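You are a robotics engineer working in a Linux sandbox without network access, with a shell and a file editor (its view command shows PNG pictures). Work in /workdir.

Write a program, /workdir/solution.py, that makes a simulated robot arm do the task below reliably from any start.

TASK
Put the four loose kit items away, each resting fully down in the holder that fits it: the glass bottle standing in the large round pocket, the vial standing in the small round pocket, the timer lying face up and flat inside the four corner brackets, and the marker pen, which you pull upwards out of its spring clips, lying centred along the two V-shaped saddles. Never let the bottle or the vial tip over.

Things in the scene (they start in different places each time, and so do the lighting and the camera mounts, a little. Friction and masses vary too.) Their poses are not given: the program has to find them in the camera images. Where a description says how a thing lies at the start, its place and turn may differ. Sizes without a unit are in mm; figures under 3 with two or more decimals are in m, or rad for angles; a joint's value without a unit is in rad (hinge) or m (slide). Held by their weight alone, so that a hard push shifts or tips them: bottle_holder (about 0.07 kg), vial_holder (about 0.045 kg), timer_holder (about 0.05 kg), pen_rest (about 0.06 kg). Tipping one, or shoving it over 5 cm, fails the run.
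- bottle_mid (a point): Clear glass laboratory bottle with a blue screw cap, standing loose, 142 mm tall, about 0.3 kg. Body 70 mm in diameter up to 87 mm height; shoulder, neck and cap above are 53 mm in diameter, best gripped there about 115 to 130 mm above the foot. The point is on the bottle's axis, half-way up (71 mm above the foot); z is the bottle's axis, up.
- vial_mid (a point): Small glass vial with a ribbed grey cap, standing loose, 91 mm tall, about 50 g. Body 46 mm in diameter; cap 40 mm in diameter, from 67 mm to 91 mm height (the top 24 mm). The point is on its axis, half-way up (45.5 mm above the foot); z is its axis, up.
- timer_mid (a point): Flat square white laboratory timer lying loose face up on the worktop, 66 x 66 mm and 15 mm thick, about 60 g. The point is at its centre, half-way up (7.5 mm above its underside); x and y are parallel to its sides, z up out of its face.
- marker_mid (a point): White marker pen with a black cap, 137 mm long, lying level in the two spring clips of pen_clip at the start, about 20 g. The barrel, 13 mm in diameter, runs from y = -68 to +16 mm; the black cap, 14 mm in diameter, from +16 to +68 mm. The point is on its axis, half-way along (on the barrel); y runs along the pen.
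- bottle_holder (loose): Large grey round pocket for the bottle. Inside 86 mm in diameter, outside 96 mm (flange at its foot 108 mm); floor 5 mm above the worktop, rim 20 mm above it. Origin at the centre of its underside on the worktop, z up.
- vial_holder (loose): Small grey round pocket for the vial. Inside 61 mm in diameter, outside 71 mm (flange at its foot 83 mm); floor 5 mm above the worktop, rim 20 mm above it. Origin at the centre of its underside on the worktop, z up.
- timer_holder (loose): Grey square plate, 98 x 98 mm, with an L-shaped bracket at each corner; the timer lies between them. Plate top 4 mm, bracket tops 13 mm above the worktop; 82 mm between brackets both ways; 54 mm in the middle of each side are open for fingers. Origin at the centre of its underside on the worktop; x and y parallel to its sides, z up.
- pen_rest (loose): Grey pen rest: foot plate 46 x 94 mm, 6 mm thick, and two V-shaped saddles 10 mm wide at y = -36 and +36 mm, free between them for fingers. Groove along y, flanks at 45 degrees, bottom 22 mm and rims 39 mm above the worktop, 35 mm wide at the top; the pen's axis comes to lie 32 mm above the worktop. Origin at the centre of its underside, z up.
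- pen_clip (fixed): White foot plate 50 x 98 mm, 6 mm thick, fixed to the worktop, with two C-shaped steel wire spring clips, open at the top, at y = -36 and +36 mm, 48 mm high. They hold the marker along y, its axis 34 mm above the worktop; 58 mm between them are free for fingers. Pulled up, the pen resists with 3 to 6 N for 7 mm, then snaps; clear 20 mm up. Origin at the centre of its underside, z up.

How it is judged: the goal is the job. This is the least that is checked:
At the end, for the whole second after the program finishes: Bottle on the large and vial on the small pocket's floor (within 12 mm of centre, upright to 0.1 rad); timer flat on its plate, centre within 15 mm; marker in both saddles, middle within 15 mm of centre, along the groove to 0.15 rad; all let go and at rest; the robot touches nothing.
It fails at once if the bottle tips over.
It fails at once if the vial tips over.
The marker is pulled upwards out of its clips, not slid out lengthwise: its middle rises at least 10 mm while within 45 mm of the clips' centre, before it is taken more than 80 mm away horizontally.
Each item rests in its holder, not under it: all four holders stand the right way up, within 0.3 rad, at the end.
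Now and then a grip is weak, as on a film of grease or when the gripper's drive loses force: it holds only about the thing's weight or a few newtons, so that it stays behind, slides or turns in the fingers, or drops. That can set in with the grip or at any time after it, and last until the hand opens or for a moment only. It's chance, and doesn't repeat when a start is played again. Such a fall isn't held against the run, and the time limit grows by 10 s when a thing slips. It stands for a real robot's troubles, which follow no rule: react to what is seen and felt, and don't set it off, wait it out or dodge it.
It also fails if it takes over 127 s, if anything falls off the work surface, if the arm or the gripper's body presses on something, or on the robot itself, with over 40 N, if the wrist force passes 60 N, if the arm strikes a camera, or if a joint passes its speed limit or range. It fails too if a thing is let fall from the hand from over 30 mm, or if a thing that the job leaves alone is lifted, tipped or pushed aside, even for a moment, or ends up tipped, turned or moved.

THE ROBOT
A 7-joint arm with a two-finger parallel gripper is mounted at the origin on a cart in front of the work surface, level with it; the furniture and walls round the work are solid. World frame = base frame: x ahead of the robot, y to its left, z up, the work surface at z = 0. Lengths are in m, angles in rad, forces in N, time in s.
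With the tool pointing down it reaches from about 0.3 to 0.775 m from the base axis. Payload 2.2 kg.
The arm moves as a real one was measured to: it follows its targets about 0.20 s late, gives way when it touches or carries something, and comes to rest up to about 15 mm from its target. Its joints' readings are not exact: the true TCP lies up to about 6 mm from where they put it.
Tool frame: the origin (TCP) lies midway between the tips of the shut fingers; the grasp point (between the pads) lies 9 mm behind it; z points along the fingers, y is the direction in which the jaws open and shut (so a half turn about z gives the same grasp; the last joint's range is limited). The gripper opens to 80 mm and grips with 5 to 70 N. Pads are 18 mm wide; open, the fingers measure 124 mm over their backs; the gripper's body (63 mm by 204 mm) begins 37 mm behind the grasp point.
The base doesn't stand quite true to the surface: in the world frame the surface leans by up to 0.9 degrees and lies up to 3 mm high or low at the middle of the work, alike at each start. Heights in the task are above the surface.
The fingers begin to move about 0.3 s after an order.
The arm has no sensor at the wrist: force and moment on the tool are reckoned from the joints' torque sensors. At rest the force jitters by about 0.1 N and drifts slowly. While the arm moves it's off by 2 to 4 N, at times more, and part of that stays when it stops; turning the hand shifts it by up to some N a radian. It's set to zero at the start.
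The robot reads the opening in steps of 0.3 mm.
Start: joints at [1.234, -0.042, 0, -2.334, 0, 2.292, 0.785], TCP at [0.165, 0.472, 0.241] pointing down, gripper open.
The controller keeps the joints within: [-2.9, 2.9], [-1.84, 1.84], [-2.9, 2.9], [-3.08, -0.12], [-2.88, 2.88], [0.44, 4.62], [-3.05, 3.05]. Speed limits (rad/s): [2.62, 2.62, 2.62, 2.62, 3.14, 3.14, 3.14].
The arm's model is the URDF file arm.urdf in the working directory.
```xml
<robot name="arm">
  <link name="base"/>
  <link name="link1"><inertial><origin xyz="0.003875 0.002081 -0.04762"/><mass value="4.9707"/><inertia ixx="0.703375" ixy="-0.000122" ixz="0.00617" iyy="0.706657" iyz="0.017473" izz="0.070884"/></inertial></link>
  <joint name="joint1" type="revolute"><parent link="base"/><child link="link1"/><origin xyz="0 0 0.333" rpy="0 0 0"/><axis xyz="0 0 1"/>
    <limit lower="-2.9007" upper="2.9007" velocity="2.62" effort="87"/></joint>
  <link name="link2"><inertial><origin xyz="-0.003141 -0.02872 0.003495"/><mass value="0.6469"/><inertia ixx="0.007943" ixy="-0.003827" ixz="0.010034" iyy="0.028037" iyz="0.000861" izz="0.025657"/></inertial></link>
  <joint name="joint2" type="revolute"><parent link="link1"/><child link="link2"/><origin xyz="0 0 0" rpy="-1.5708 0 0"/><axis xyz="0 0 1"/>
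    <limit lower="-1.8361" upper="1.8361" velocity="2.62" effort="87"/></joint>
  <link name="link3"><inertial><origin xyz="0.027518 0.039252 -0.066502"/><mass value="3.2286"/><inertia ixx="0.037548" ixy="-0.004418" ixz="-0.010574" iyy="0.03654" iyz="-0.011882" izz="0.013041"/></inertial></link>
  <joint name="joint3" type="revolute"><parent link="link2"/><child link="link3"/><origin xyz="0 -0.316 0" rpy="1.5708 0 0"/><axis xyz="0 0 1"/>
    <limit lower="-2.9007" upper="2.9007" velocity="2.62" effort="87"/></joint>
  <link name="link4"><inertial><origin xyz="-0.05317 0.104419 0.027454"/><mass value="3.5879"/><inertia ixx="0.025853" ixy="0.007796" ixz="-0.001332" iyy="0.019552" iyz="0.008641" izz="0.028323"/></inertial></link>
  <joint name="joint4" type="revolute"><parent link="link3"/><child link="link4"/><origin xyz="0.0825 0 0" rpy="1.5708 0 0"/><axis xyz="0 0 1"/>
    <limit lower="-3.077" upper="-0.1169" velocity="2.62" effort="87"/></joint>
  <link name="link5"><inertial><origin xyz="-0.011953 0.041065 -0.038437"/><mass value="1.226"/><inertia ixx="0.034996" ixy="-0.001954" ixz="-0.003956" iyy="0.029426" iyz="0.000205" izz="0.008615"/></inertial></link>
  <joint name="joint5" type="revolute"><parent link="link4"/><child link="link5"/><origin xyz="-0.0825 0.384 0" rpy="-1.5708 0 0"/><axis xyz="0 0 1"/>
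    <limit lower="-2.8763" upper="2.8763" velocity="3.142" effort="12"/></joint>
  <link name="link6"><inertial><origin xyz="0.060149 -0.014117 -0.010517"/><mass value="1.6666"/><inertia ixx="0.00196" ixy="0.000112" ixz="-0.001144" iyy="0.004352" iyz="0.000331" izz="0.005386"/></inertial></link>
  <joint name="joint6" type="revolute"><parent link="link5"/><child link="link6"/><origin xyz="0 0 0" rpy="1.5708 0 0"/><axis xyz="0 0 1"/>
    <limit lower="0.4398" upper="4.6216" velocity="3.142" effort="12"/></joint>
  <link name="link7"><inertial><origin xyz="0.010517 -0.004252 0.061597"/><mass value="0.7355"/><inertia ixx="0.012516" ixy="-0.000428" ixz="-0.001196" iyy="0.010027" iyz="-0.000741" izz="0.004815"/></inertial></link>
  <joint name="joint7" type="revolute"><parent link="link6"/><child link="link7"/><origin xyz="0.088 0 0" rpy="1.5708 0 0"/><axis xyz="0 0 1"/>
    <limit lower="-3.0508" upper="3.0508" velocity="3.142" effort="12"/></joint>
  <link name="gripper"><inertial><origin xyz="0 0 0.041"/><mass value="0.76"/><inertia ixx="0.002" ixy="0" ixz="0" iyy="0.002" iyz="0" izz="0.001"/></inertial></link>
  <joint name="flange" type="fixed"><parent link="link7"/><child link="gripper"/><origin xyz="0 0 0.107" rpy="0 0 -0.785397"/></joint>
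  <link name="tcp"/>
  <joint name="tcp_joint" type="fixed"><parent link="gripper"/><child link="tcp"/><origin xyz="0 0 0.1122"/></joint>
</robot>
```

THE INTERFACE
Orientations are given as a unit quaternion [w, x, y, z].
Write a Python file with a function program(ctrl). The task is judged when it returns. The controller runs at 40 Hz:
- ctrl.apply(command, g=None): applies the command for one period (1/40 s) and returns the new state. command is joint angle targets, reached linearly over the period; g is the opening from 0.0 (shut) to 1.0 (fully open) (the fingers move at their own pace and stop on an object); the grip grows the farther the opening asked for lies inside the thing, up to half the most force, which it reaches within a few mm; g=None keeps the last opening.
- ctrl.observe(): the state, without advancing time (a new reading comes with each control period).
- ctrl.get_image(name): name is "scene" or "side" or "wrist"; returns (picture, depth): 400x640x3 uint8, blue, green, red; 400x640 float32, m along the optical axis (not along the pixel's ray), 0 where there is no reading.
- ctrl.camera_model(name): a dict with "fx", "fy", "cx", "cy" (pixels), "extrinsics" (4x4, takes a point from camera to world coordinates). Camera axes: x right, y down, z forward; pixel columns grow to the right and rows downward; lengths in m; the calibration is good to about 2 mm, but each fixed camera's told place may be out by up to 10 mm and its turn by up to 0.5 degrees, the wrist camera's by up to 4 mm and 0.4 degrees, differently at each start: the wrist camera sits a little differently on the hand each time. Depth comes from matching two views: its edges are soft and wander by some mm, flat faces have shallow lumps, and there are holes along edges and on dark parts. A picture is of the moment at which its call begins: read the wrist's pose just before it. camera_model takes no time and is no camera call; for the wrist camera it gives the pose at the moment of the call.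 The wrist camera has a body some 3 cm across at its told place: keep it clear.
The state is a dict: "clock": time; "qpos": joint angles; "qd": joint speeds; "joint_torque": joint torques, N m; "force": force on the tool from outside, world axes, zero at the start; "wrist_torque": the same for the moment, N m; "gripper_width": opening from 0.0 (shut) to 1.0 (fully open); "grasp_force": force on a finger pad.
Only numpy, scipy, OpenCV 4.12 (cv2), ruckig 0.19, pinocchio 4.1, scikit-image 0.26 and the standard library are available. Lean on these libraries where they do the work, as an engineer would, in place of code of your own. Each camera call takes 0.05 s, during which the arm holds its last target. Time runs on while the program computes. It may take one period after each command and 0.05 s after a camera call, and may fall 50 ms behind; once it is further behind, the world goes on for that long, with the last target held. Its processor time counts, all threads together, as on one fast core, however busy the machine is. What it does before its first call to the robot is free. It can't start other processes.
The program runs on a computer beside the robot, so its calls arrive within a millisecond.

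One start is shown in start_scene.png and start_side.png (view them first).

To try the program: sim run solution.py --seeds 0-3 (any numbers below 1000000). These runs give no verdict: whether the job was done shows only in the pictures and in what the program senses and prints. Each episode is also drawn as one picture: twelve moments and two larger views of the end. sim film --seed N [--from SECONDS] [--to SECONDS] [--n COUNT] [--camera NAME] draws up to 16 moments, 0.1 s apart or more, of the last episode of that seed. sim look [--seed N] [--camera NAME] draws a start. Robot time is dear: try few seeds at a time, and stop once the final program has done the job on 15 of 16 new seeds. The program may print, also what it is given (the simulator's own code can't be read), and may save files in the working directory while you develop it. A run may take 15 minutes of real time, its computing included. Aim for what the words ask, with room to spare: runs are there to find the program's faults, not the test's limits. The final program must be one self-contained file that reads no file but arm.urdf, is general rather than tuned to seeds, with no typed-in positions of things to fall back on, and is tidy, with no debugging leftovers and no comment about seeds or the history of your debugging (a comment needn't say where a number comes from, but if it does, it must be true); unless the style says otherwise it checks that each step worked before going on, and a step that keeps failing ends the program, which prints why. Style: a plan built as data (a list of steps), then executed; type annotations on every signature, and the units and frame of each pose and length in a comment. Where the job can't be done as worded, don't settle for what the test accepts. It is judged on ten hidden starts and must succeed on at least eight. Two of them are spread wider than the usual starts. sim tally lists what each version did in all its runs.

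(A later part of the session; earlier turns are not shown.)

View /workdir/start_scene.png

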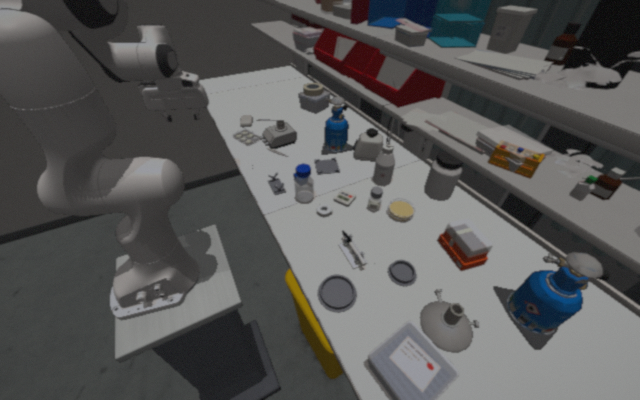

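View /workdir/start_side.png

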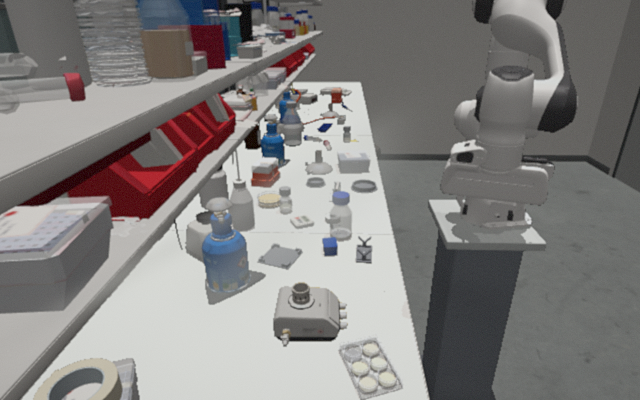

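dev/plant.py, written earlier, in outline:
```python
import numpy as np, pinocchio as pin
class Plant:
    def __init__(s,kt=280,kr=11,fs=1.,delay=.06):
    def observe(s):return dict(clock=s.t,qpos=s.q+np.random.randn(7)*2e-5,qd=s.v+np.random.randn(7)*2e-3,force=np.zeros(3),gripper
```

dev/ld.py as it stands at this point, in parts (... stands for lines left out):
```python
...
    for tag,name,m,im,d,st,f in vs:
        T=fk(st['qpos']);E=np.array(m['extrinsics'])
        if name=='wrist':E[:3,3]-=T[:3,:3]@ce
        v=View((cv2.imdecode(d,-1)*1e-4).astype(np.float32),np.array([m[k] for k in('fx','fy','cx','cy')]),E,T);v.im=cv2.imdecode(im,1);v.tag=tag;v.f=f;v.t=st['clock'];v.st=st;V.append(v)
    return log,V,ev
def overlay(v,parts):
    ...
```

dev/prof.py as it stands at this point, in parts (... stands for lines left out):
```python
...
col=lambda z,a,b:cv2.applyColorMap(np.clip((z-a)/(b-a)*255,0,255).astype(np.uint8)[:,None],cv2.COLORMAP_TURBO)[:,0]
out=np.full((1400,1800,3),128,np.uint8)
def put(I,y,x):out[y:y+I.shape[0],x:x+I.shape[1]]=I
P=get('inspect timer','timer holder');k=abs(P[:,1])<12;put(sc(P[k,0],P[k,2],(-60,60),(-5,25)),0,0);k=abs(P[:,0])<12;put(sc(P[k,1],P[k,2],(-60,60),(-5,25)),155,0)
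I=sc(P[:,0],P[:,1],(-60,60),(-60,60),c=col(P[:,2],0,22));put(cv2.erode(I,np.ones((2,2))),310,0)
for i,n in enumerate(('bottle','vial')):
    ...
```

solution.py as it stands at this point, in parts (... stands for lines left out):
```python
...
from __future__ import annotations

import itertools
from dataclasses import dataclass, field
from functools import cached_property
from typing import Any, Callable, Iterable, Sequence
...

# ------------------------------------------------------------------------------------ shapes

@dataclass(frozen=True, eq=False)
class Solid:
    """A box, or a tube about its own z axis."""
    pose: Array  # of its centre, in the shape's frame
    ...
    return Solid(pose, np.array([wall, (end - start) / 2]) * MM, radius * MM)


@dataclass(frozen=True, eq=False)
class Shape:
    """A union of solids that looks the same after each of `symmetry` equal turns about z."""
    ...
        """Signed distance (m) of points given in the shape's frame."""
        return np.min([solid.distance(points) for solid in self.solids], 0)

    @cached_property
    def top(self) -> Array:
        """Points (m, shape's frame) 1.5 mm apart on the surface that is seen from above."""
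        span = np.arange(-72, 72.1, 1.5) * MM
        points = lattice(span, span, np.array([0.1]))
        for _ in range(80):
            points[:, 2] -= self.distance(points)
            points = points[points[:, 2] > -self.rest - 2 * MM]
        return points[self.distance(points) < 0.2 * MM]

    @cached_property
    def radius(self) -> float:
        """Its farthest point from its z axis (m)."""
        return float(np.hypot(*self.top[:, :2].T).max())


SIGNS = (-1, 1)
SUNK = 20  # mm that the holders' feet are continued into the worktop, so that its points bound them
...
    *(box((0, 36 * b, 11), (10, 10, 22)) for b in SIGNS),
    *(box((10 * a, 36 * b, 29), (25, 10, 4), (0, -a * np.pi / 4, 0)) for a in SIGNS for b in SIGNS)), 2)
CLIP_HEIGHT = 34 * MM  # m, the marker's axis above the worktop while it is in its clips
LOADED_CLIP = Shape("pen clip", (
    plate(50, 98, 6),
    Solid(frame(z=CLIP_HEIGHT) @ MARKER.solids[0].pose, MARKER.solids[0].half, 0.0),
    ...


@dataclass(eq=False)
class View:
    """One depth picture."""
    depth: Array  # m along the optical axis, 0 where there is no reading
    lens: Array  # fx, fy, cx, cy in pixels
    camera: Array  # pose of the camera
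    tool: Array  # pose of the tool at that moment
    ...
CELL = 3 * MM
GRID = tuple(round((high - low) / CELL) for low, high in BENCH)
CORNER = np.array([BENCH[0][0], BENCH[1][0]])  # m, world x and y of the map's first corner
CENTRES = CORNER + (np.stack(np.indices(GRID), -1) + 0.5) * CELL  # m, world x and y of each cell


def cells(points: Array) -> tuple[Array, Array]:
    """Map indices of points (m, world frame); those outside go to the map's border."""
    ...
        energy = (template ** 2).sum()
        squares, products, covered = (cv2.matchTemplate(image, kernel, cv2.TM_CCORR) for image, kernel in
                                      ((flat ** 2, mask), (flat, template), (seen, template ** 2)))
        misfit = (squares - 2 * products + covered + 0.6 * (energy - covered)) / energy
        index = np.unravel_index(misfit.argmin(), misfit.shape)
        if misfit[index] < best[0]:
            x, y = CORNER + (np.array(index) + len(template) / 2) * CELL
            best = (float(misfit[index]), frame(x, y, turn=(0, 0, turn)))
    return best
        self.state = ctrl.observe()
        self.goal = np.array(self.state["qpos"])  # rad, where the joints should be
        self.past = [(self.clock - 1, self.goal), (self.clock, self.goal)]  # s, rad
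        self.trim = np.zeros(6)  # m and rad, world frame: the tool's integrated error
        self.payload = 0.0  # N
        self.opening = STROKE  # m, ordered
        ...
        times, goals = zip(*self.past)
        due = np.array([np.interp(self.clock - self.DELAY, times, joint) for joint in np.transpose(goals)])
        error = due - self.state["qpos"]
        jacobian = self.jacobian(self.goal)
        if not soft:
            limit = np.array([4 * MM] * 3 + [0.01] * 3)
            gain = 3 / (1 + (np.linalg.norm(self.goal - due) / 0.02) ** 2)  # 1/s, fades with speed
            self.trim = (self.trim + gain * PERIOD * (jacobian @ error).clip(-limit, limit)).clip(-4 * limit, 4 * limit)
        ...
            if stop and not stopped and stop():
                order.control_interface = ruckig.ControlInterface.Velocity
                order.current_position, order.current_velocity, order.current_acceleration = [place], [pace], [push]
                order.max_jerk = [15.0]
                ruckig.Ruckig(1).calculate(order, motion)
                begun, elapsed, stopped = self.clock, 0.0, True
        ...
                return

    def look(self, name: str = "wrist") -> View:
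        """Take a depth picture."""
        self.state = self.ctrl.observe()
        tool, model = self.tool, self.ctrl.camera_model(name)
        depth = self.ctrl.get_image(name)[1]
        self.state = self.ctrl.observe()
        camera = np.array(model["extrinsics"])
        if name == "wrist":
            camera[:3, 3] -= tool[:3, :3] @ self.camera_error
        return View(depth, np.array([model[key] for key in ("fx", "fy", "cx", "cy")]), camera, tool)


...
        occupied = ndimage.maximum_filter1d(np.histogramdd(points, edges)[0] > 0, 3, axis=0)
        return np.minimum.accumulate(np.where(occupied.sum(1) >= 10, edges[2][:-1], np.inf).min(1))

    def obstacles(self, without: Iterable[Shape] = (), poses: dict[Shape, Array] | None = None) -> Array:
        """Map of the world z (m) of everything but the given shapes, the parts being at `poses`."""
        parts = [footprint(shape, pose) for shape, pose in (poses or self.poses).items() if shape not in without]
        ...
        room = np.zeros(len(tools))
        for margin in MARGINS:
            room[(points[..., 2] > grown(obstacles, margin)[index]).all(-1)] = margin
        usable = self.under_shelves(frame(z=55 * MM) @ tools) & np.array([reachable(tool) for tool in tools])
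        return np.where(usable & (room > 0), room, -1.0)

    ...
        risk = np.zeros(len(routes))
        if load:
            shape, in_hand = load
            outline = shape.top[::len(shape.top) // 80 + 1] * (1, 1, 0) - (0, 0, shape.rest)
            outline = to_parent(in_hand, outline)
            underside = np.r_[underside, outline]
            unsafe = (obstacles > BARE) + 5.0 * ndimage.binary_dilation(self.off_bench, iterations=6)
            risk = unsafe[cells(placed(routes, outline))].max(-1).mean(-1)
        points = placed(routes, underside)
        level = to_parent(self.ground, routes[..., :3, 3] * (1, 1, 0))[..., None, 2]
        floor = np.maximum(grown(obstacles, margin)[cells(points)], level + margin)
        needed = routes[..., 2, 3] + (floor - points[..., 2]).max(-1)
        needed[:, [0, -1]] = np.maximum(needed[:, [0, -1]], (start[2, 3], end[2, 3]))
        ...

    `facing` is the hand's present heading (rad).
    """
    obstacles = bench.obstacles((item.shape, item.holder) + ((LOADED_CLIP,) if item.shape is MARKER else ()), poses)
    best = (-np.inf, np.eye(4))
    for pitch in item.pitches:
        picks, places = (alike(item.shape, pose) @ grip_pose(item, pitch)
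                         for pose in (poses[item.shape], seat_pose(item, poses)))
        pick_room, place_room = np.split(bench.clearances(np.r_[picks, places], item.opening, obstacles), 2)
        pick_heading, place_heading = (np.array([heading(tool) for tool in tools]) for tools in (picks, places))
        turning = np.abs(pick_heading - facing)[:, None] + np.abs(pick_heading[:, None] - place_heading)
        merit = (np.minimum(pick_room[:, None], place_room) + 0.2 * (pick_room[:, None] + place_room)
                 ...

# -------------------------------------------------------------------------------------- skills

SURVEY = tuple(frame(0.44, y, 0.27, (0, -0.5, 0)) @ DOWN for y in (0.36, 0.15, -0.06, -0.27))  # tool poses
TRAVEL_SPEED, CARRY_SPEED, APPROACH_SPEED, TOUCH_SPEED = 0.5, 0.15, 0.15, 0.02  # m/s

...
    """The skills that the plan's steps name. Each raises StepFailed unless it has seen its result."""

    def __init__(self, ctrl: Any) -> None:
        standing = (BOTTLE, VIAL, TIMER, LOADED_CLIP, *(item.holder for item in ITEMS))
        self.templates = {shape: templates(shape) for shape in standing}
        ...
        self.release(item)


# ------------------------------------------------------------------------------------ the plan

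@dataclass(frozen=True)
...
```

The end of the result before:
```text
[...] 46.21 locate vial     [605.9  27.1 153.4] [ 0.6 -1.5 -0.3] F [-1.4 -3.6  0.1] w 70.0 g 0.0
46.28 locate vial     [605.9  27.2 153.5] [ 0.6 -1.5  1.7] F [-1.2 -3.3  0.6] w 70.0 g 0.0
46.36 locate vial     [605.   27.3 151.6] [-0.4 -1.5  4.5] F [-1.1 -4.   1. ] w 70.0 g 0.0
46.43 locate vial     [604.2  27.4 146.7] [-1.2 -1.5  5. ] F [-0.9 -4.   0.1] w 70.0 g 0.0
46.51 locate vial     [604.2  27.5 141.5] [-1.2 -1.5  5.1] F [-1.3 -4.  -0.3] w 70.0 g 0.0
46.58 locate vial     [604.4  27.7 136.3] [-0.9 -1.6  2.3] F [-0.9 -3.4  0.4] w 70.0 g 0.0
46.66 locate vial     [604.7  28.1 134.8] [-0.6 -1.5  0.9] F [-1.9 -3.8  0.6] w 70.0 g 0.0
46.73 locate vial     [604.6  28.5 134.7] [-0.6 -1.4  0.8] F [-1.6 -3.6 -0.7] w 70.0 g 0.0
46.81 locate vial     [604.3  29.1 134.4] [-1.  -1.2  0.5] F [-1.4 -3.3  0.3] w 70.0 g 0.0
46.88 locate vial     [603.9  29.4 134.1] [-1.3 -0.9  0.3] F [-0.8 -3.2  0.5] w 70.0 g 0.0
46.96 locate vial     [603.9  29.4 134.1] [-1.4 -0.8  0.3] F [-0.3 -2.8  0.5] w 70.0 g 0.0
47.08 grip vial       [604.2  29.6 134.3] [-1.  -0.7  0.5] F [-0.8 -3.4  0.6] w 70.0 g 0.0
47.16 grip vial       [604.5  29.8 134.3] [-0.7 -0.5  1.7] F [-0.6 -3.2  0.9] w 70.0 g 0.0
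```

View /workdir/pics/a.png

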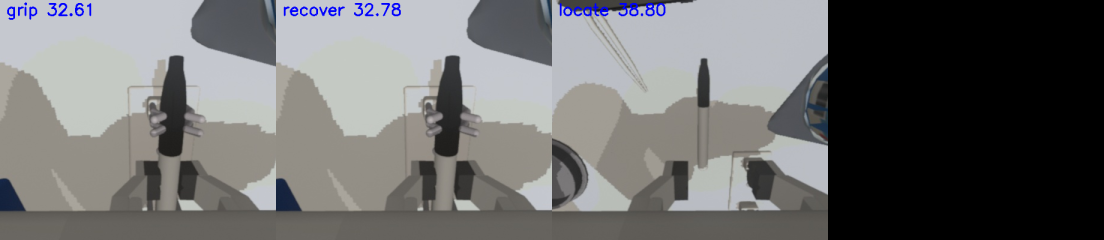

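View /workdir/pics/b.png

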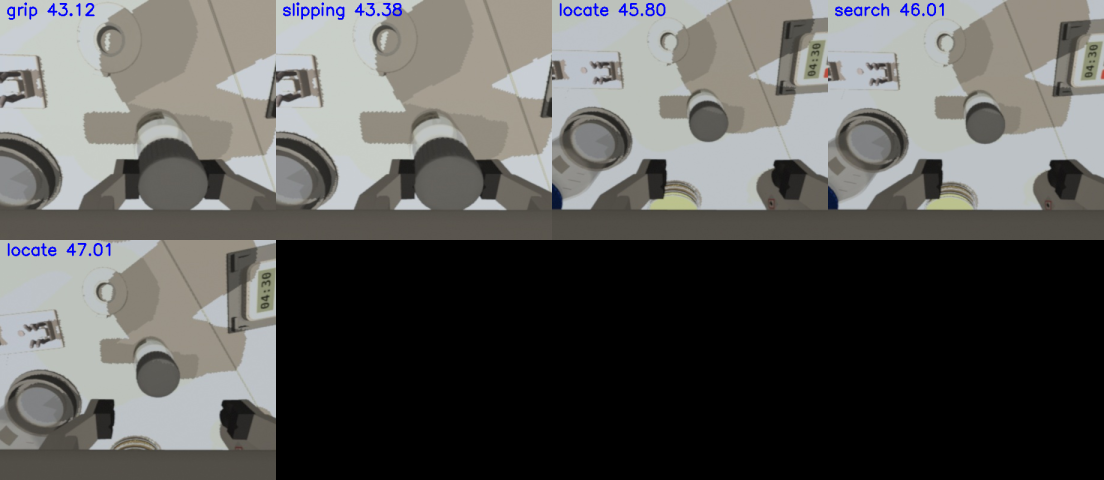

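```bash
cd /workdir; cp solution.py dev/v1.py; python3 - <<'E'
s=open('solution.py').read()
def R(a,b):
    global s
    assert s.count(a)==1,(a,s.count(a));s=s.replace(a,b)
# shapes
a=s.index('LOADED_CLIP = Shape');b=s.index('@dataclass(frozen=True, eq=False)\nclass Item')
s=s[:a]+'''PEN_CLIP = Shape("pen clip", (
    plate(50, 98, 6),
    *(box((10 * a, 36 * b, 24), (6, 10, 48)) for a in SIGNS for b in SIGNS)), 2)
LOADED_CLIP = Shape("pen clip with the marker", (
    *PEN_CLIP.solids, Solid(frame(z=CLIP_HEIGHT) @ MARKER.solids[0].pose, MARKER.solids[0].half, 0.0)), 2)


'''+s[b:]
R('''class View:
    """One depth picture."""
''','''class View:
    """One picture with its depth."""
    colour: Array  # blue, green, red
''')
R('''        """Take a depth picture."""''','''        """Take a picture."""''')
R('''depth = self.ctrl.get_image(name)[1]''','''colour, depth = self.ctrl.get_image(name)''')
R('return View(depth,','return View(colour, depth,')
R('''        misfit = (squares - 2 * products + covered + 0.6 * (energy - covered)) / energy
''','''        misfit = (squares - 2 * products + covered + 0.6 * (energy - covered)) / energy
        edge = len(template) // 2
        misfit[OUT_OF_REACH[edge:-edge, edge:-edge]] = np.inf
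''')
R('''world x and y of each cell
''','''world x and y of each cell
OUT_OF_REACH = np.linalg.norm(CENTRES, axis=-1) > 0.775
''')
# arm
R('''        self.trim = np.zeros(6)''','''        self.lag = 0.0  # m, how far the tool is above where it should be by now
        self.trim = np.zeros(6)''')
R('''        jacobian = self.jacobian(self.goal)
        if not soft''','''        jacobian = self.jacobian(self.goal)
        self.lag = -jacobian[2] @ error
        if not soft''')
R('order.max_jerk = [15.0]','order.max_acceleration, order.max_jerk = [2.0], [25.0]')
a=s.index('    obstacles = bench.obstacles((item.shape, item.holder)');b=s.index('    best = (-np.inf, np.eye(4))\n    for pitch')
s=s[:a]+'''    at_place = bench.obstacles((item.shape, item.holder), poses)
    at_pick = np.maximum(at_place, footprint(item.holder, raised(poses[item.holder], -3 * MM)))
'''+s[b:]
R('''        pick_room, place_room = np.split(bench.clearances(np.r_[picks, places], item.opening, obstacles), 2)
''','''        pick_room = bench.clearances(picks, item.opening, at_pick)
        place_room = bench.clearances(places, item.opening, at_place)
''')
R('frame(z=55 * MM) @ tools','frame(z=HOVER) @ tools')
R('''MARGINS = ''','''HOVER = 55 * MM  # above its grip, from where the hand looks at an item
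MARGINS = ''')
R('''    def obstacles(self''','''    def height(self, points: Array) -> Array:
        """Height (m) above the worktop of points given in the world frame (m)."""
        return to_local(self.ground, points)[..., 2]

    def obstacles(self''')
R('''        level = to_parent(self.ground, routes[..., :3, 3] * (1, 1, 0))[..., None, 2]
''','''        level = (routes[..., 2, 3] - self.height(routes[..., :3, 3]))[..., None]
''')
R('''            outline = shape.top[::len(shape.top) // 80 + 1] * (1, 1, 0) - (0, 0, shape.rest)
            outline = to_parent(in_hand, outline)
''','''            outline = to_parent(in_hand, shape.underside)
''')
R('''    @cached_property
    def radius(self)''','''    @cached_property
    def underside(self) -> Array:
        """Some 100 points (m, shape's frame) spread over the patch of worktop that it covers."""
        return self.top[::len(self.top) // 100 + 1] * (1, 1, 0) - (0, 0, self.rest)

    @cached_property
    def radius(self)''')
a=s.index('SURVEY = tuple');b=s.index('# ------------------------------------------------------------------------------------ the plan')
s=s[:a]+'''SURVEY = (*(frame(0.41, y, 0.27, (0, -0.4, 0)) @ DOWN for y in (0.37, 0.16, -0.06, -0.28)),  # tool poses,
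          *(frame(0.54, y, 0.27, (0, -0.5, 0)) @ DOWN for y in (-0.26, 0.04, 0.33)))  # near row, far row
TRAVEL_SPEED, APPROACH_SPEED, CARRY_SPEED, LIFT_SPEED, TOUCH_SPEED = 0.45, 0.12, 0.13, 0.035, 0.02  # m/s
FIRM = 24.0  # N on a pad; a sound grip gives 35
CAUGHT = 4.5 * MM  # an item that is borne this far above its place has caught on something


def rolled_up(pose: Array) -> Array:
    """The pose rolled about its y axis until its z is as near to straight up as it can be."""
    return pose @ frame(turn=(0, np.arctan2(pose[2, 0], pose[2, 2]), 0))


def levelled(pose: Array, up: Array) -> Array:
    """The pose turned the shortest way so that its z is `up` (unit vector, world frame)."""
    result = pose.copy()
    result[:3, :3] = Rotation.align_vectors([up], [pose[:3, 2]])[0].as_matrix() @ pose[:3, :3]
    return result


def apart(a: Array, b: Array) -> float:
    """Horizontal distance (m) between two poses."""
    return float(np.linalg.norm((a - b)[:2, 3]))


def cover_marker(pose: Array, points: Array) -> Array:
    """The marker's pose slid along its axis until it covers its ridge among the points (m, world frame)."""
    x, y, z = to_local(pose, points).T
    ridge = y[(np.hypot(x, z) < 9 * MM) & (z > 1 * MM) & (np.abs(y) < 0.14)]
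    if len(ridge) < 30:
        return pose
    low, high = np.percentile(ridge, (0.2, 99.8))
    return pose @ frame(y=max(high - 68 * MM, 0) + min(low + 68 * MM, 0)) if high - low < 145 * MM else pose


def recognise(shape: Shape, view: View, guesses: Iterable[Array]) -> Array | None:
    """Pose of a loose item: of the fits from the guessed poses, the one best borne out, if any is."""
    best, best_support = None, 0.65
    for guess in guesses:
        pose = fit_shape(shape, guess, view.bench_points, ANY_WAY, view.ground)
        if shape is MARKER:
            pose = cover_marker(rolled_up(pose), view.bench_points)
        support = view.support(shape, pose)
        if support > best_support:
            best, best_support = pose, support
    return best


def newcomers(shape: Shape, view: View, obstacles: Array) -> list[Array]:
    """Guesses of an item's pose, from whatever stands higher than the obstacle map (m, world z) allows."""
    known = cv2.dilate(obstacles, disc(6 * MM))
    points = view.bench_points
    index = cells(points)
    points = points[(to_local(view.ground, points)[:, 2] > 7 * MM) & (points[:, 2] > known[index] + 4 * MM)
                    & ~OUT_OF_REACH[index]]
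    labels = ndimage.label(ndimage.binary_dilation(np.isfinite(height_map(points)), iterations=3))[0]
    guesses = []
    for label in np.argsort(-np.bincount(labels.ravel())[1:])[:3] + 1:
        blob = points[labels[cells(points)] == label]
        if len(blob) < 60:
            continue
        if shape is MARKER:
            centre = blob.mean(0)
            axis = np.linalg.svd(blob - centre, full_matrices=False)[2][0]
            rise, turn = np.arcsin(axis[2]), np.arctan2(-axis[0], axis[1])
            guesses.append(frame(*centre, (0, 0, turn)) @ frame(turn=(rise, 0, 0)) @ frame(z=-5 * MM))
            continue
        if shape is not TIMER:
            blob = blob[blob[:, 2] > np.percentile(blob[:, 2], 95) - 14 * MM]
        centre = np.median(blob, 0)
        face = blob[np.linalg.norm(blob - centre, axis=1) < 0.7 * shape.radius]
        normal = np.linalg.eigh(np.cov(face.T))[1][:, 0] if len(face) > 30 else UP
        (x, y), _, turn = cv2.minAreaRect(blob[:, :2].astype(np.float32))
        top = levelled(frame(x, y, centre[2], (0, 0, np.radians(turn))), normal * np.copysign(1, normal[2]))
        guesses.append(top @ frame(z=-shape.rest))
    return guesses


def shows_face(view: View, timer: Array) -> bool:
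    """Whether the red key of the timer's face is seen on top of the timer at that pose."""
    blue, green, red = view.colour[view.pixels(to_parent(timer, TIMER.top))[:2]].astype(float).T
    return bool((red > 1.6 * np.maximum(blue, green)).sum() >= 10)


@dataclass(eq=False)
class Hold:
    """An item between the fingers."""
    item: Item
    in_hand: Array  # its pose in the tool frame
    pixels: tuple[Array, Array]  # rows and columns where the wrist camera sees it
    depths: Array  # m, the readings there when it was gripped
    checked: float  # s, the time of the last look at it


class Robot:
    """The skills that the plan's steps name. Each raises StepFailed unless it has seen its result."""

    def __init__(self, ctrl: Any) -> None:
        standing = (BOTTLE, VIAL, TIMER, LOADED_CLIP, *(item.holder for item in ITEMS))
        self.templates = {shape: templates(shape) for shape in standing}
        self.arm = Arm(ctrl)
        self.bench: Bench
        self.hold: Hold | None = None
        self.grip_at = np.eye(4)  # tool pose of the next grip

    def survey(self) -> None:
        """Calibrate the wrist camera on the fingers, map the bench and find every part."""
        arm = self.arm
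        arm.camera_error = camera_offset(arm.look())
        distant = np.concatenate([arm.look(name).points for name in ("scene", "side")])
        distant = distant[(distant[:, 0] > 0.33) & (distant[:, 0] < 1.0) & (np.abs(distant[:, 1]) < 0.7)]
        try:
            self.bench = self.scan(SURVEY, distant)
        except StepFailed as failure:
            print(f"{arm.clock:5.1f} s: survey failed: {failure}")
            self.bench = self.scan([frame(y=0.05, z=0.03) @ tool for tool in reversed(SURVEY)], distant)

    def scan(self, tools: Sequence[Array], distant: Array) -> Bench:
        """The bench as seen from the tool poses and in the fixed cameras' points (m, world frame)."""
        views = []
        for tool in tools:
            self.arm.line(tool, TRAVEL_SPEED)
            self.arm.settle(10 * MM)
            views.append(self.arm.look())
        heights = fuse(views)
        poses = {shape: detect(shape, shape_templates, heights, views)
                 for shape, shape_templates in self.templates.items()}
        poses[PEN_CLIP] = poses.pop(LOADED_CLIP)
        poses[MARKER] = poses[PEN_CLIP] @ frame(z=CLIP_HEIGHT)
        return Bench(poses, heights, np.mean([view.ground for view in views], 0), distant)

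    def travel(self, tool: Array, stop: Callable[[], bool] | None = None) -> bool:
        """Go to the tool pose, or as far above it as is clear. True if `stop` ended it early."""
        arm, hold = self.arm, self.hold
        route = self.bench.route(arm.target, tool, arm.width if hold else STROKE,
                                 (hold.item.shape, hold.in_hand) if hold else None)
        speed = CARRY_SPEED if hold else TRAVEL_SPEED
        climb = route[0, 2, 3] - arm.target[2, 3]
        if climb < 3 * MM:
            route[:, 2, 3] -= climb * np.linspace(1, 0, len(route)) ** 4
        elif arm.line(route[0], speed, stop):
            return True
        return arm.follow(route, speed, stop)

    def beside_fingers(self, view: View) -> Array:
        """The view's points near the hand (m, tool frame), without those on the hand itself."""
        points = to_local(view.tool, view.points)
        points = points[(np.abs(points[:, :2]) < 0.09).all(1) & (points[:, 2] > -42 * MM) & (points[:, 2] < 0.15)]
        x, y, z = points.T
        return points[(np.abs(y) < self.arm.width / 2 - 1.5 * MM) | (np.abs(x) > 15 * MM) | (z > 3 * MM)]

    def measure_in_hand(self, item: Item, view: View, expected: Array) -> Array | None:
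        """Pose of the gripped item, which may have slid or turned from `expected`; both in the tool frame."""
        points = self.beside_fingers(view)
        for slide, turn in ((0, 0), (12 * MM, 0), (24 * MM, 0), (0, 0.4), (0, -0.4), (0, 0.9), (0, -0.9)):
            guess = frame(z=slide - GRASP_POINT, turn=(0, turn, 0)) @ frame(z=GRASP_POINT) @ expected
            in_hand = fit_shape(item.shape, guess, points, ANY_WAY)
            if view.support(item.shape, view.tool @ in_hand) > SEEN:
                in_hand[1, 3] = 0  # the jaws centre it
                return np.linalg.inv(view.tool) @ rolled_up(view.tool @ in_hand) if item.shape is MARKER else in_hand
        return None

    def slipping(self) -> bool:
        """Whether the fingers feel, or the camera sees, that the held item is getting away."""
        arm, hold = self.arm, self.hold
        if abs(arm.width - hold.item.width) > 6 * MM or arm.state["grasp_force"] < FIRM:
            return True
        if arm.clock - hold.checked < 0.15:
            return False
        depths = arm.look().depth[hold.pixels]
        hold.checked = arm.clock
        return bool((np.abs(depths - hold.depths) > 3 * MM).sum() > 0.35 * len(depths) + 0.65 * (depths == 0).sum())

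    def lower(self, tool: Array) -> float:
        """Lower the held item to about the tool pose until it is borne; how far above that pose (m)."""
        arm = self.arm
        if not arm.line(raised(tool, min(5 * MM, (arm.target - tool)[2, 3])), 0.06, lambda: arm.lag > 6 * MM):
            arm.payload = 0.0
            arm.line(raised(tool, -12 * MM), TOUCH_SPEED, lambda: arm.lag > 3 * MM, soft=True)
        return float((arm.tool - tool)[2, 3])

    # The steps of putting an item away.

    def locate(self, item: Item) -> None:
        """Choose a grip, hover over it and measure the item from there."""
        arm, bench, shape = self.arm, self.bench, item.shape
        for _ in range(3):
            before = bench.poses[shape]
            if angle_between(before[:3, 2], UP) > 0.6:
                raise StepFailed(f"the {shape.name} lies too steeply to be gripped")
            merit, grip = best_grip(item, bench, bench.poses, heading(arm.target))
            if merit < 0:
                raise StepFailed(f"there is no room for the hand at the {shape.name} or at its holder")
            arm.opening = item.opening
            self.travel(frame(*before[:3, 2] * HOVER) @ grip)
            arm.settle(4 * MM)
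            view = arm.look()
            pose, up = recognise(shape, view, [before]), view.ground[:3, 2]
            if pose is None:
                raise StepFailed(f"the {shape.name} is not where it was")
            bench.poses[shape] = pose = levelled(pose, up) if angle_between(pose[:3, 2], up) < 0.07 else pose
            if apart(pose, before) < 12 * MM:
                grip = pose @ np.linalg.inv(before) @ grip
                self.grip_at = raised(grip, max(0, 3 * MM - to_local(view.ground, grip[:3, 3])[2]))
                return
        raise StepFailed(f"the {shape.name} does not stay where it is seen")

    def grip(self, item: Item) -> None:
        """Lower the open fingers round the item and shut them."""
        arm, shape, pose = self.arm, item.shape, self.bench.poses[item.shape]
        clear = shape.rest - item.tips + 12 * MM  # m above the grip, where the fingertips clear the item
        for tool, speed in ((frame(*pose[:3, 2] * clear) @ self.grip_at, APPROACH_SPEED), (self.grip_at, 0.06)):
            blocked = arm.line(tool, speed, lambda: arm.lag > 8 * MM)
            if not blocked:
                arm.settle()
            if blocked or np.linalg.norm((arm.tool - tool)[:3, 3]) > 3.5 * MM:
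                raise StepFailed(f"something stops the hand short of the {shape.name}")
        arm.jaws(0.0)
        arm.relax()
        view = arm.look()
        if abs(arm.width - item.width) > 5 * MM or arm.state["grasp_force"] < FIRM:
            raise StepFailed(f"the fingers have no firm grip of the {shape.name} "
                             f"({arm.width / MM:.0f} mm apart, {arm.state['grasp_force']:.0f} N)")
        in_hand = self.measure_in_hand(item, view, np.linalg.inv(view.tool) @ pose)
        if in_hand is None:
            raise StepFailed(f"the {shape.name} is not seen between the fingers")
        points = self.beside_fingers(view)
        points = points[shape.distance(to_local(in_hand, points)) < 2 * MM]
        rows, cols, depths = view.pixels(to_parent(view.tool, points[to_local(in_hand, points)[:, 2] > 0]))
        self.hold = Hold(item, in_hand, (rows, cols), depths, arm.clock)

    def lift(self, item: Item) -> None:
        """Raise the item slowly and straight up, the marker until it is clear of its clips."""
        arm = self.arm
        arm.payload = item.weight
        height = 32 * MM if item.shape is MARKER else 18 * MM
        if arm.line(raised(arm.target, height), LIFT_SPEED, self.slipping):
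            raise StepFailed(f"the {item.shape.name} slips as it is lifted")
        if arm.lag < -10 * MM:
            raise StepFailed(f"the {item.shape.name} does not come free")

    def carry(self, item: Item) -> None:
        """Take the item to just above its holder, watching it on the way."""
        arm, bench = self.arm, self.bench
        tools = alike(item.shape, seat_pose(item, bench.poses)) @ np.linalg.inv(self.hold.in_hand)
        room = bench.clearances(tools, item.opening, bench.obstacles(without=(item.shape, item.holder)))
        if room.max() < 0:
            raise StepFailed(f"there is no room for the hand at the {item.holder.name}")
        turning = np.abs([heading(tool) - heading(arm.target) for tool in tools])
        if self.travel(tools[np.argmax(room - TURN_COST * turning)], self.slipping):
            raise StepFailed(f"the {item.shape.name} slips on the way")

    def aim(self, item: Item) -> Array:
        """Measure the held item and its holder in one picture; the tool pose that seats the item."""
        arm, hold, poses = self.arm, self.hold, self.bench.poses
        arm.settle(3 * MM)
        view = arm.look()
        in_hand = self.measure_in_hand(item, view, hold.in_hand)
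        if in_hand is None or self.slipping():
            raise StepFailed(f"the {item.shape.name} slips over its holder")
        hold.in_hand = in_hand
        holder = view.fit_standing(item.holder, poses[item.holder])
        if view.support(item.holder, holder) < SEEN:
            raise StepFailed(f"the {item.holder.name} is not where it was")
        poses[item.holder] = holder
        seat, place = seat_pose(item, poses), levelled(arm.target @ in_hand, holder[:3, 2])
        if item.shape.symmetry:
            place = max(alike(item.shape, seat), key=lambda pose: pose[:3, 0] @ place[:3, 0])
        place[:3, 3] = seat[:3, 3]
        return place @ np.linalg.inv(in_hand)

    def seat(self, item: Item) -> None:
        """Line the item up with its holder and lower it until it rests at the right depth."""
        arm = self.arm
        for _ in range(3):
            tool = self.aim(item)
            offset = apart(tool, arm.tool)
            if arm.line(raised(tool, (arm.target - tool)[2, 3]), APPROACH_SPEED, self.slipping):
                raise StepFailed(f"the {item.shape.name} slips over its holder")
            if offset < 5 * MM:
                break
        arm.settle(1.5 * MM)
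        height = self.lower(tool)
        if height > CAUGHT:
            raise StepFailed(f"the {item.shape.name} catches {height / MM:.0f} mm above its seat")

    def release(self, item: Item) -> None:
        """Open the fingers and draw them back."""
        arm, poses = self.arm, self.bench.poses
        arm.payload = 0.0
        arm.relax()
        if self.hold:
            poses[item.shape] = arm.tool @ self.hold.in_hand
        self.hold = None
        arm.jaws(item.opening)
        if arm.width < item.opening - 4 * MM:
            raise StepFailed("the fingers do not open")
        rise = poses[item.shape][2, 3] + item.tips + HOVER - arm.target[2, 3]
        if rise > 0:
            arm.line(raised(arm.target, rise), APPROACH_SPEED)

    def inspect(self, item: Item) -> None:
        """See that the item rests fully down in its holder."""
        poses, shape = self.bench.poses, item.shape
        self.arm.settle(4 * MM)
        view = self.arm.look()
        poses[item.holder] = view.fit_standing(item.holder, poses[item.holder])
        pose = recognise(shape, view, [poses[shape]])
        if pose is None:
            raise StepFailed(f"the {shape.name} is not in its holder")
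        poses[shape] = pose
        error = np.linalg.inv(seat_pose(item, poses)) @ pose
        off, high = np.hypot(*error[:2, 3]), error[2, 3]
        askew = np.arccos(min(abs(error[1, 1] if shape is MARKER else error[2, 2]), 1))
        found = f"{off / MM:.1f} mm off centre, {high / MM:.1f} mm high, {askew:.3f} rad askew"
        if off > item.slack or abs(high) > 4 * MM or askew > 0.09:
            raise StepFailed(f"the {shape.name} is not seated: {found}")
        print(f"{self.arm.clock:5.1f} s: the {shape.name} is in its holder, {found}")

    # Getting back to a known state after a failed step.

    def recover(self, item: Item) -> None:
        """Set down what is still in the hand, let go, and find where the item has got to."""
        if self.hold and abs(self.arm.width - item.width) < 6 * MM:
            self.set_down(item)
        self.release(item)
        self.search(item)

    def set_down(self, item: Item) -> None:
        """Rest the held item where it came from or in its holder if it is over either, else on a bare spot."""
        arm, hold, shape, poses = self.arm, self.hold, item.shape, self.bench.poses
        in_hand = self.measure_in_hand(item, arm.look(), hold.in_hand)
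        hold.in_hand = hold.in_hand if in_hand is None else in_hand
        now, origin = arm.tool @ hold.in_hand, poses[shape]
        unclipped = shape is MARKER and apart(origin, poses[PEN_CLIP]) < 20 * MM and (now - origin)[2, 3] > 7 * MM
        for place in ([] if unclipped else [origin]) + [seat_pose(item, poses)]:
            if apart(now, place) < 6 * MM and self.lower(raised(arm.target, (place - now)[2, 3])) < CAUGHT:
                return
        place = self.bare_spot(item)
        tool = place @ np.linalg.inv(hold.in_hand)
        if apart(place, arm.target @ hold.in_hand) > 5 * MM:
            self.travel(tool)
        self.lower(tool)

    def bare_spot(self, item: Item) -> Array:
        """Pose of the held item set on the nearest bare patch of worktop, level unless it hangs steeply."""
        bench, shape, in_hand = self.bench, item.shape, self.hold.in_hand
        now = self.arm.target @ in_hand
        if angle_between(now[:3, 2], UP) < 0.3:
            now = levelled(now, bench.ground[:3, 2])
        obstacles = bench.obstacles(without=(shape,))
        taken = cv2.dilate(((obstacles > BARE) | bench.off_bench).astype(np.uint8), disc(6 * MM)) > 0
        shifts = lattice(*[np.arange(-25, 26) * 10 * MM] * 2)
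        places = np.repeat(now[None], len(shifts), 0)
        places[:, :2, 3] += shifts[np.argsort(np.hypot(*shifts.T))]
        underside = placed(places, shape.underside)
        places[:, 2, 3] -= bench.height(underside).min(1)
        places = places[~taken[cells(underside)].any(1)][:300]
        if len(places):
            places = places[bench.clearances(places @ np.linalg.inv(in_hand), item.opening, obstacles) >= 6 * MM]
        if not len(places):
            raise StepFailed(f"there is no bare spot for the {shape.name}")
        return places[0]

    def search(self, item: Item) -> None:
        """Find the item wherever it lies: from here, then from the survey's poses, the nearest first."""
        bench, shape = self.bench, item.shape
        last = bench.poses[shape]
        for tool in (None, *sorted(SURVEY, key=lambda tool: apart(tool, last))):
            if tool is not None:
                self.travel(tool)
            self.arm.settle(10 * MM)
            view = self.arm.look()
            guesses = [last, seat_pose(item, bench.poses), *newcomers(shape, view, bench.obstacles(without=(shape,)))]
            if shape is MARKER:
                guesses.append(bench.poses[PEN_CLIP] @ frame(z=CLIP_HEIGHT))
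            pose = recognise(shape, view, guesses)
            if pose is not None and (shape is not TIMER or shows_face(view, pose)):
                bench.poses[shape] = pose
                return
        raise StepFailed(f"the {shape.name} is lost or has fallen over")


'''+s[b:]
R('from dataclasses import dataclass, field','from dataclasses import dataclass')
open('solution.py','w').write(s)
l=open('dev/ld.py').read()
l=l.replace("v=View((cv2","v=View(cv2.imdecode(im,1),(cv2").replace("LOADED_CLIP,","PEN_CLIP,");open('dev/ld.py','w').write(l)
E
cat > dev/t4.py <<'E'
from ld import *
import glob,os
os.chdir('/workdir')
from plant import Plant
arm=Arm(Plant());q=arm.goal
for t in SURVEY+tuple(frame(y=0.05,z=.03)@t for t in SURVEY[::-1]):
    q=arm.inverse(t,q);print(np.array2string(q,precision=2))
A={}
for f in sorted(glob.glob('data/r_*')):
    log,V,ev=load(f[7:-4]);P=ev[0][3]
    for k,p in P.items():A.setdefault(k,[]).append([p[0,3]*1e3,p[1,3]*1e3,(np.degrees(np.arctan2(p[1,0],p[0,0]))+90)%180-90])
    o=[]
    for tag,t0,t1,poses,ih,tool in ev:
        if tag in('locate timer','inspect timer'):
            v=[v for v in V if v.tag==tag][-1];b,g,r=v.colour[v.pixels(to_parent(poses['timer'],TIMER.top))[:2]].astype(float).T;o.append(int((r>1.6*np.maximum(b,g)).sum()))
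    print(f,o)
for k,a in A.items():print(k,np.min(a,0),np.max(a,0))
E
cd dev; python3 t4.py
```

```text
[ 0.78 -0.04 -0.   -2.34 -0.5   2.53  1.94]
[ 0.38 -0.41 -0.   -2.76 -0.35  2.7   1.46]
[-0.15 -0.51 -0.   -2.86  0.15  2.74  0.52]
[-0.63 -0.21 -0.   -2.55  0.47  2.61 -0.22]
[-0.45  0.05 -0.   -2.29  0.56  2.74 -0.14]
[ 0.06 -0.12 -0.   -2.54 -0.14  2.92  0.98]
[ 0.57  0.15 -0.   -2.15 -0.59  2.65  1.83]
[ 0.65  0.19 -0.   -2.01 -0.54  2.53  1.83]
[ 0.16 -0.16 -0.   -2.49 -0.24  2.82  1.15]
[-0.38 -0.06 -0.   -2.35  0.45  2.72  0.03]
[-0.55 -0.36 -0.   -2.61  0.38  2.57 -0.05]
[-0.03 -0.59 -0.   -2.83  0.02  2.64  0.74]
[ 0.51 -0.39 -0.   -2.65 -0.36  2.58  1.57]
[ 0.86  0.02 -0.   -2.18 -0.46  2.41  1.96]
data/r_164101.pkl [64, 64]
data/r_166305.pkl [72, 72]
data/r_173054.pkl [61, 69]
data/r_173151.pkl [60, 61]
data/r_183864.pkl [67, 72]
data/r_187862.pkl [65, 70]
data/r_189778.pkl [66, 65]
data/r_196959.pkl [67, 64]
data/r_197470.pkl [73, 71]
bottle [ 418.3 -348.8   -0. ] [663.2 348.5   0. ]
vial [ 379.2 -244.9   -0. ] [668. 367.   0.]
timer [ 372.4 -331.1    3.6] [665.1 355.8  79.1]
pen clip [ 385.6 -286.7  -30.1] [672.7 289.8  12.7]
bottle holder [ 381.6 -255.2   -0. ] [621.8 322.    0. ]
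vial holder [ 407.8 -330.4   -0. ] [627.3 422.7   0. ]
timer holder [ 381.4 -260.4   -1.5] [628.8 321.   79. ]
pen rest [ 384.7 -305.8   -8.9] [654.1 276.6  15.2]
marker [ 385.  -286.5  -31.5] [669.2 289.4  12.7]
```

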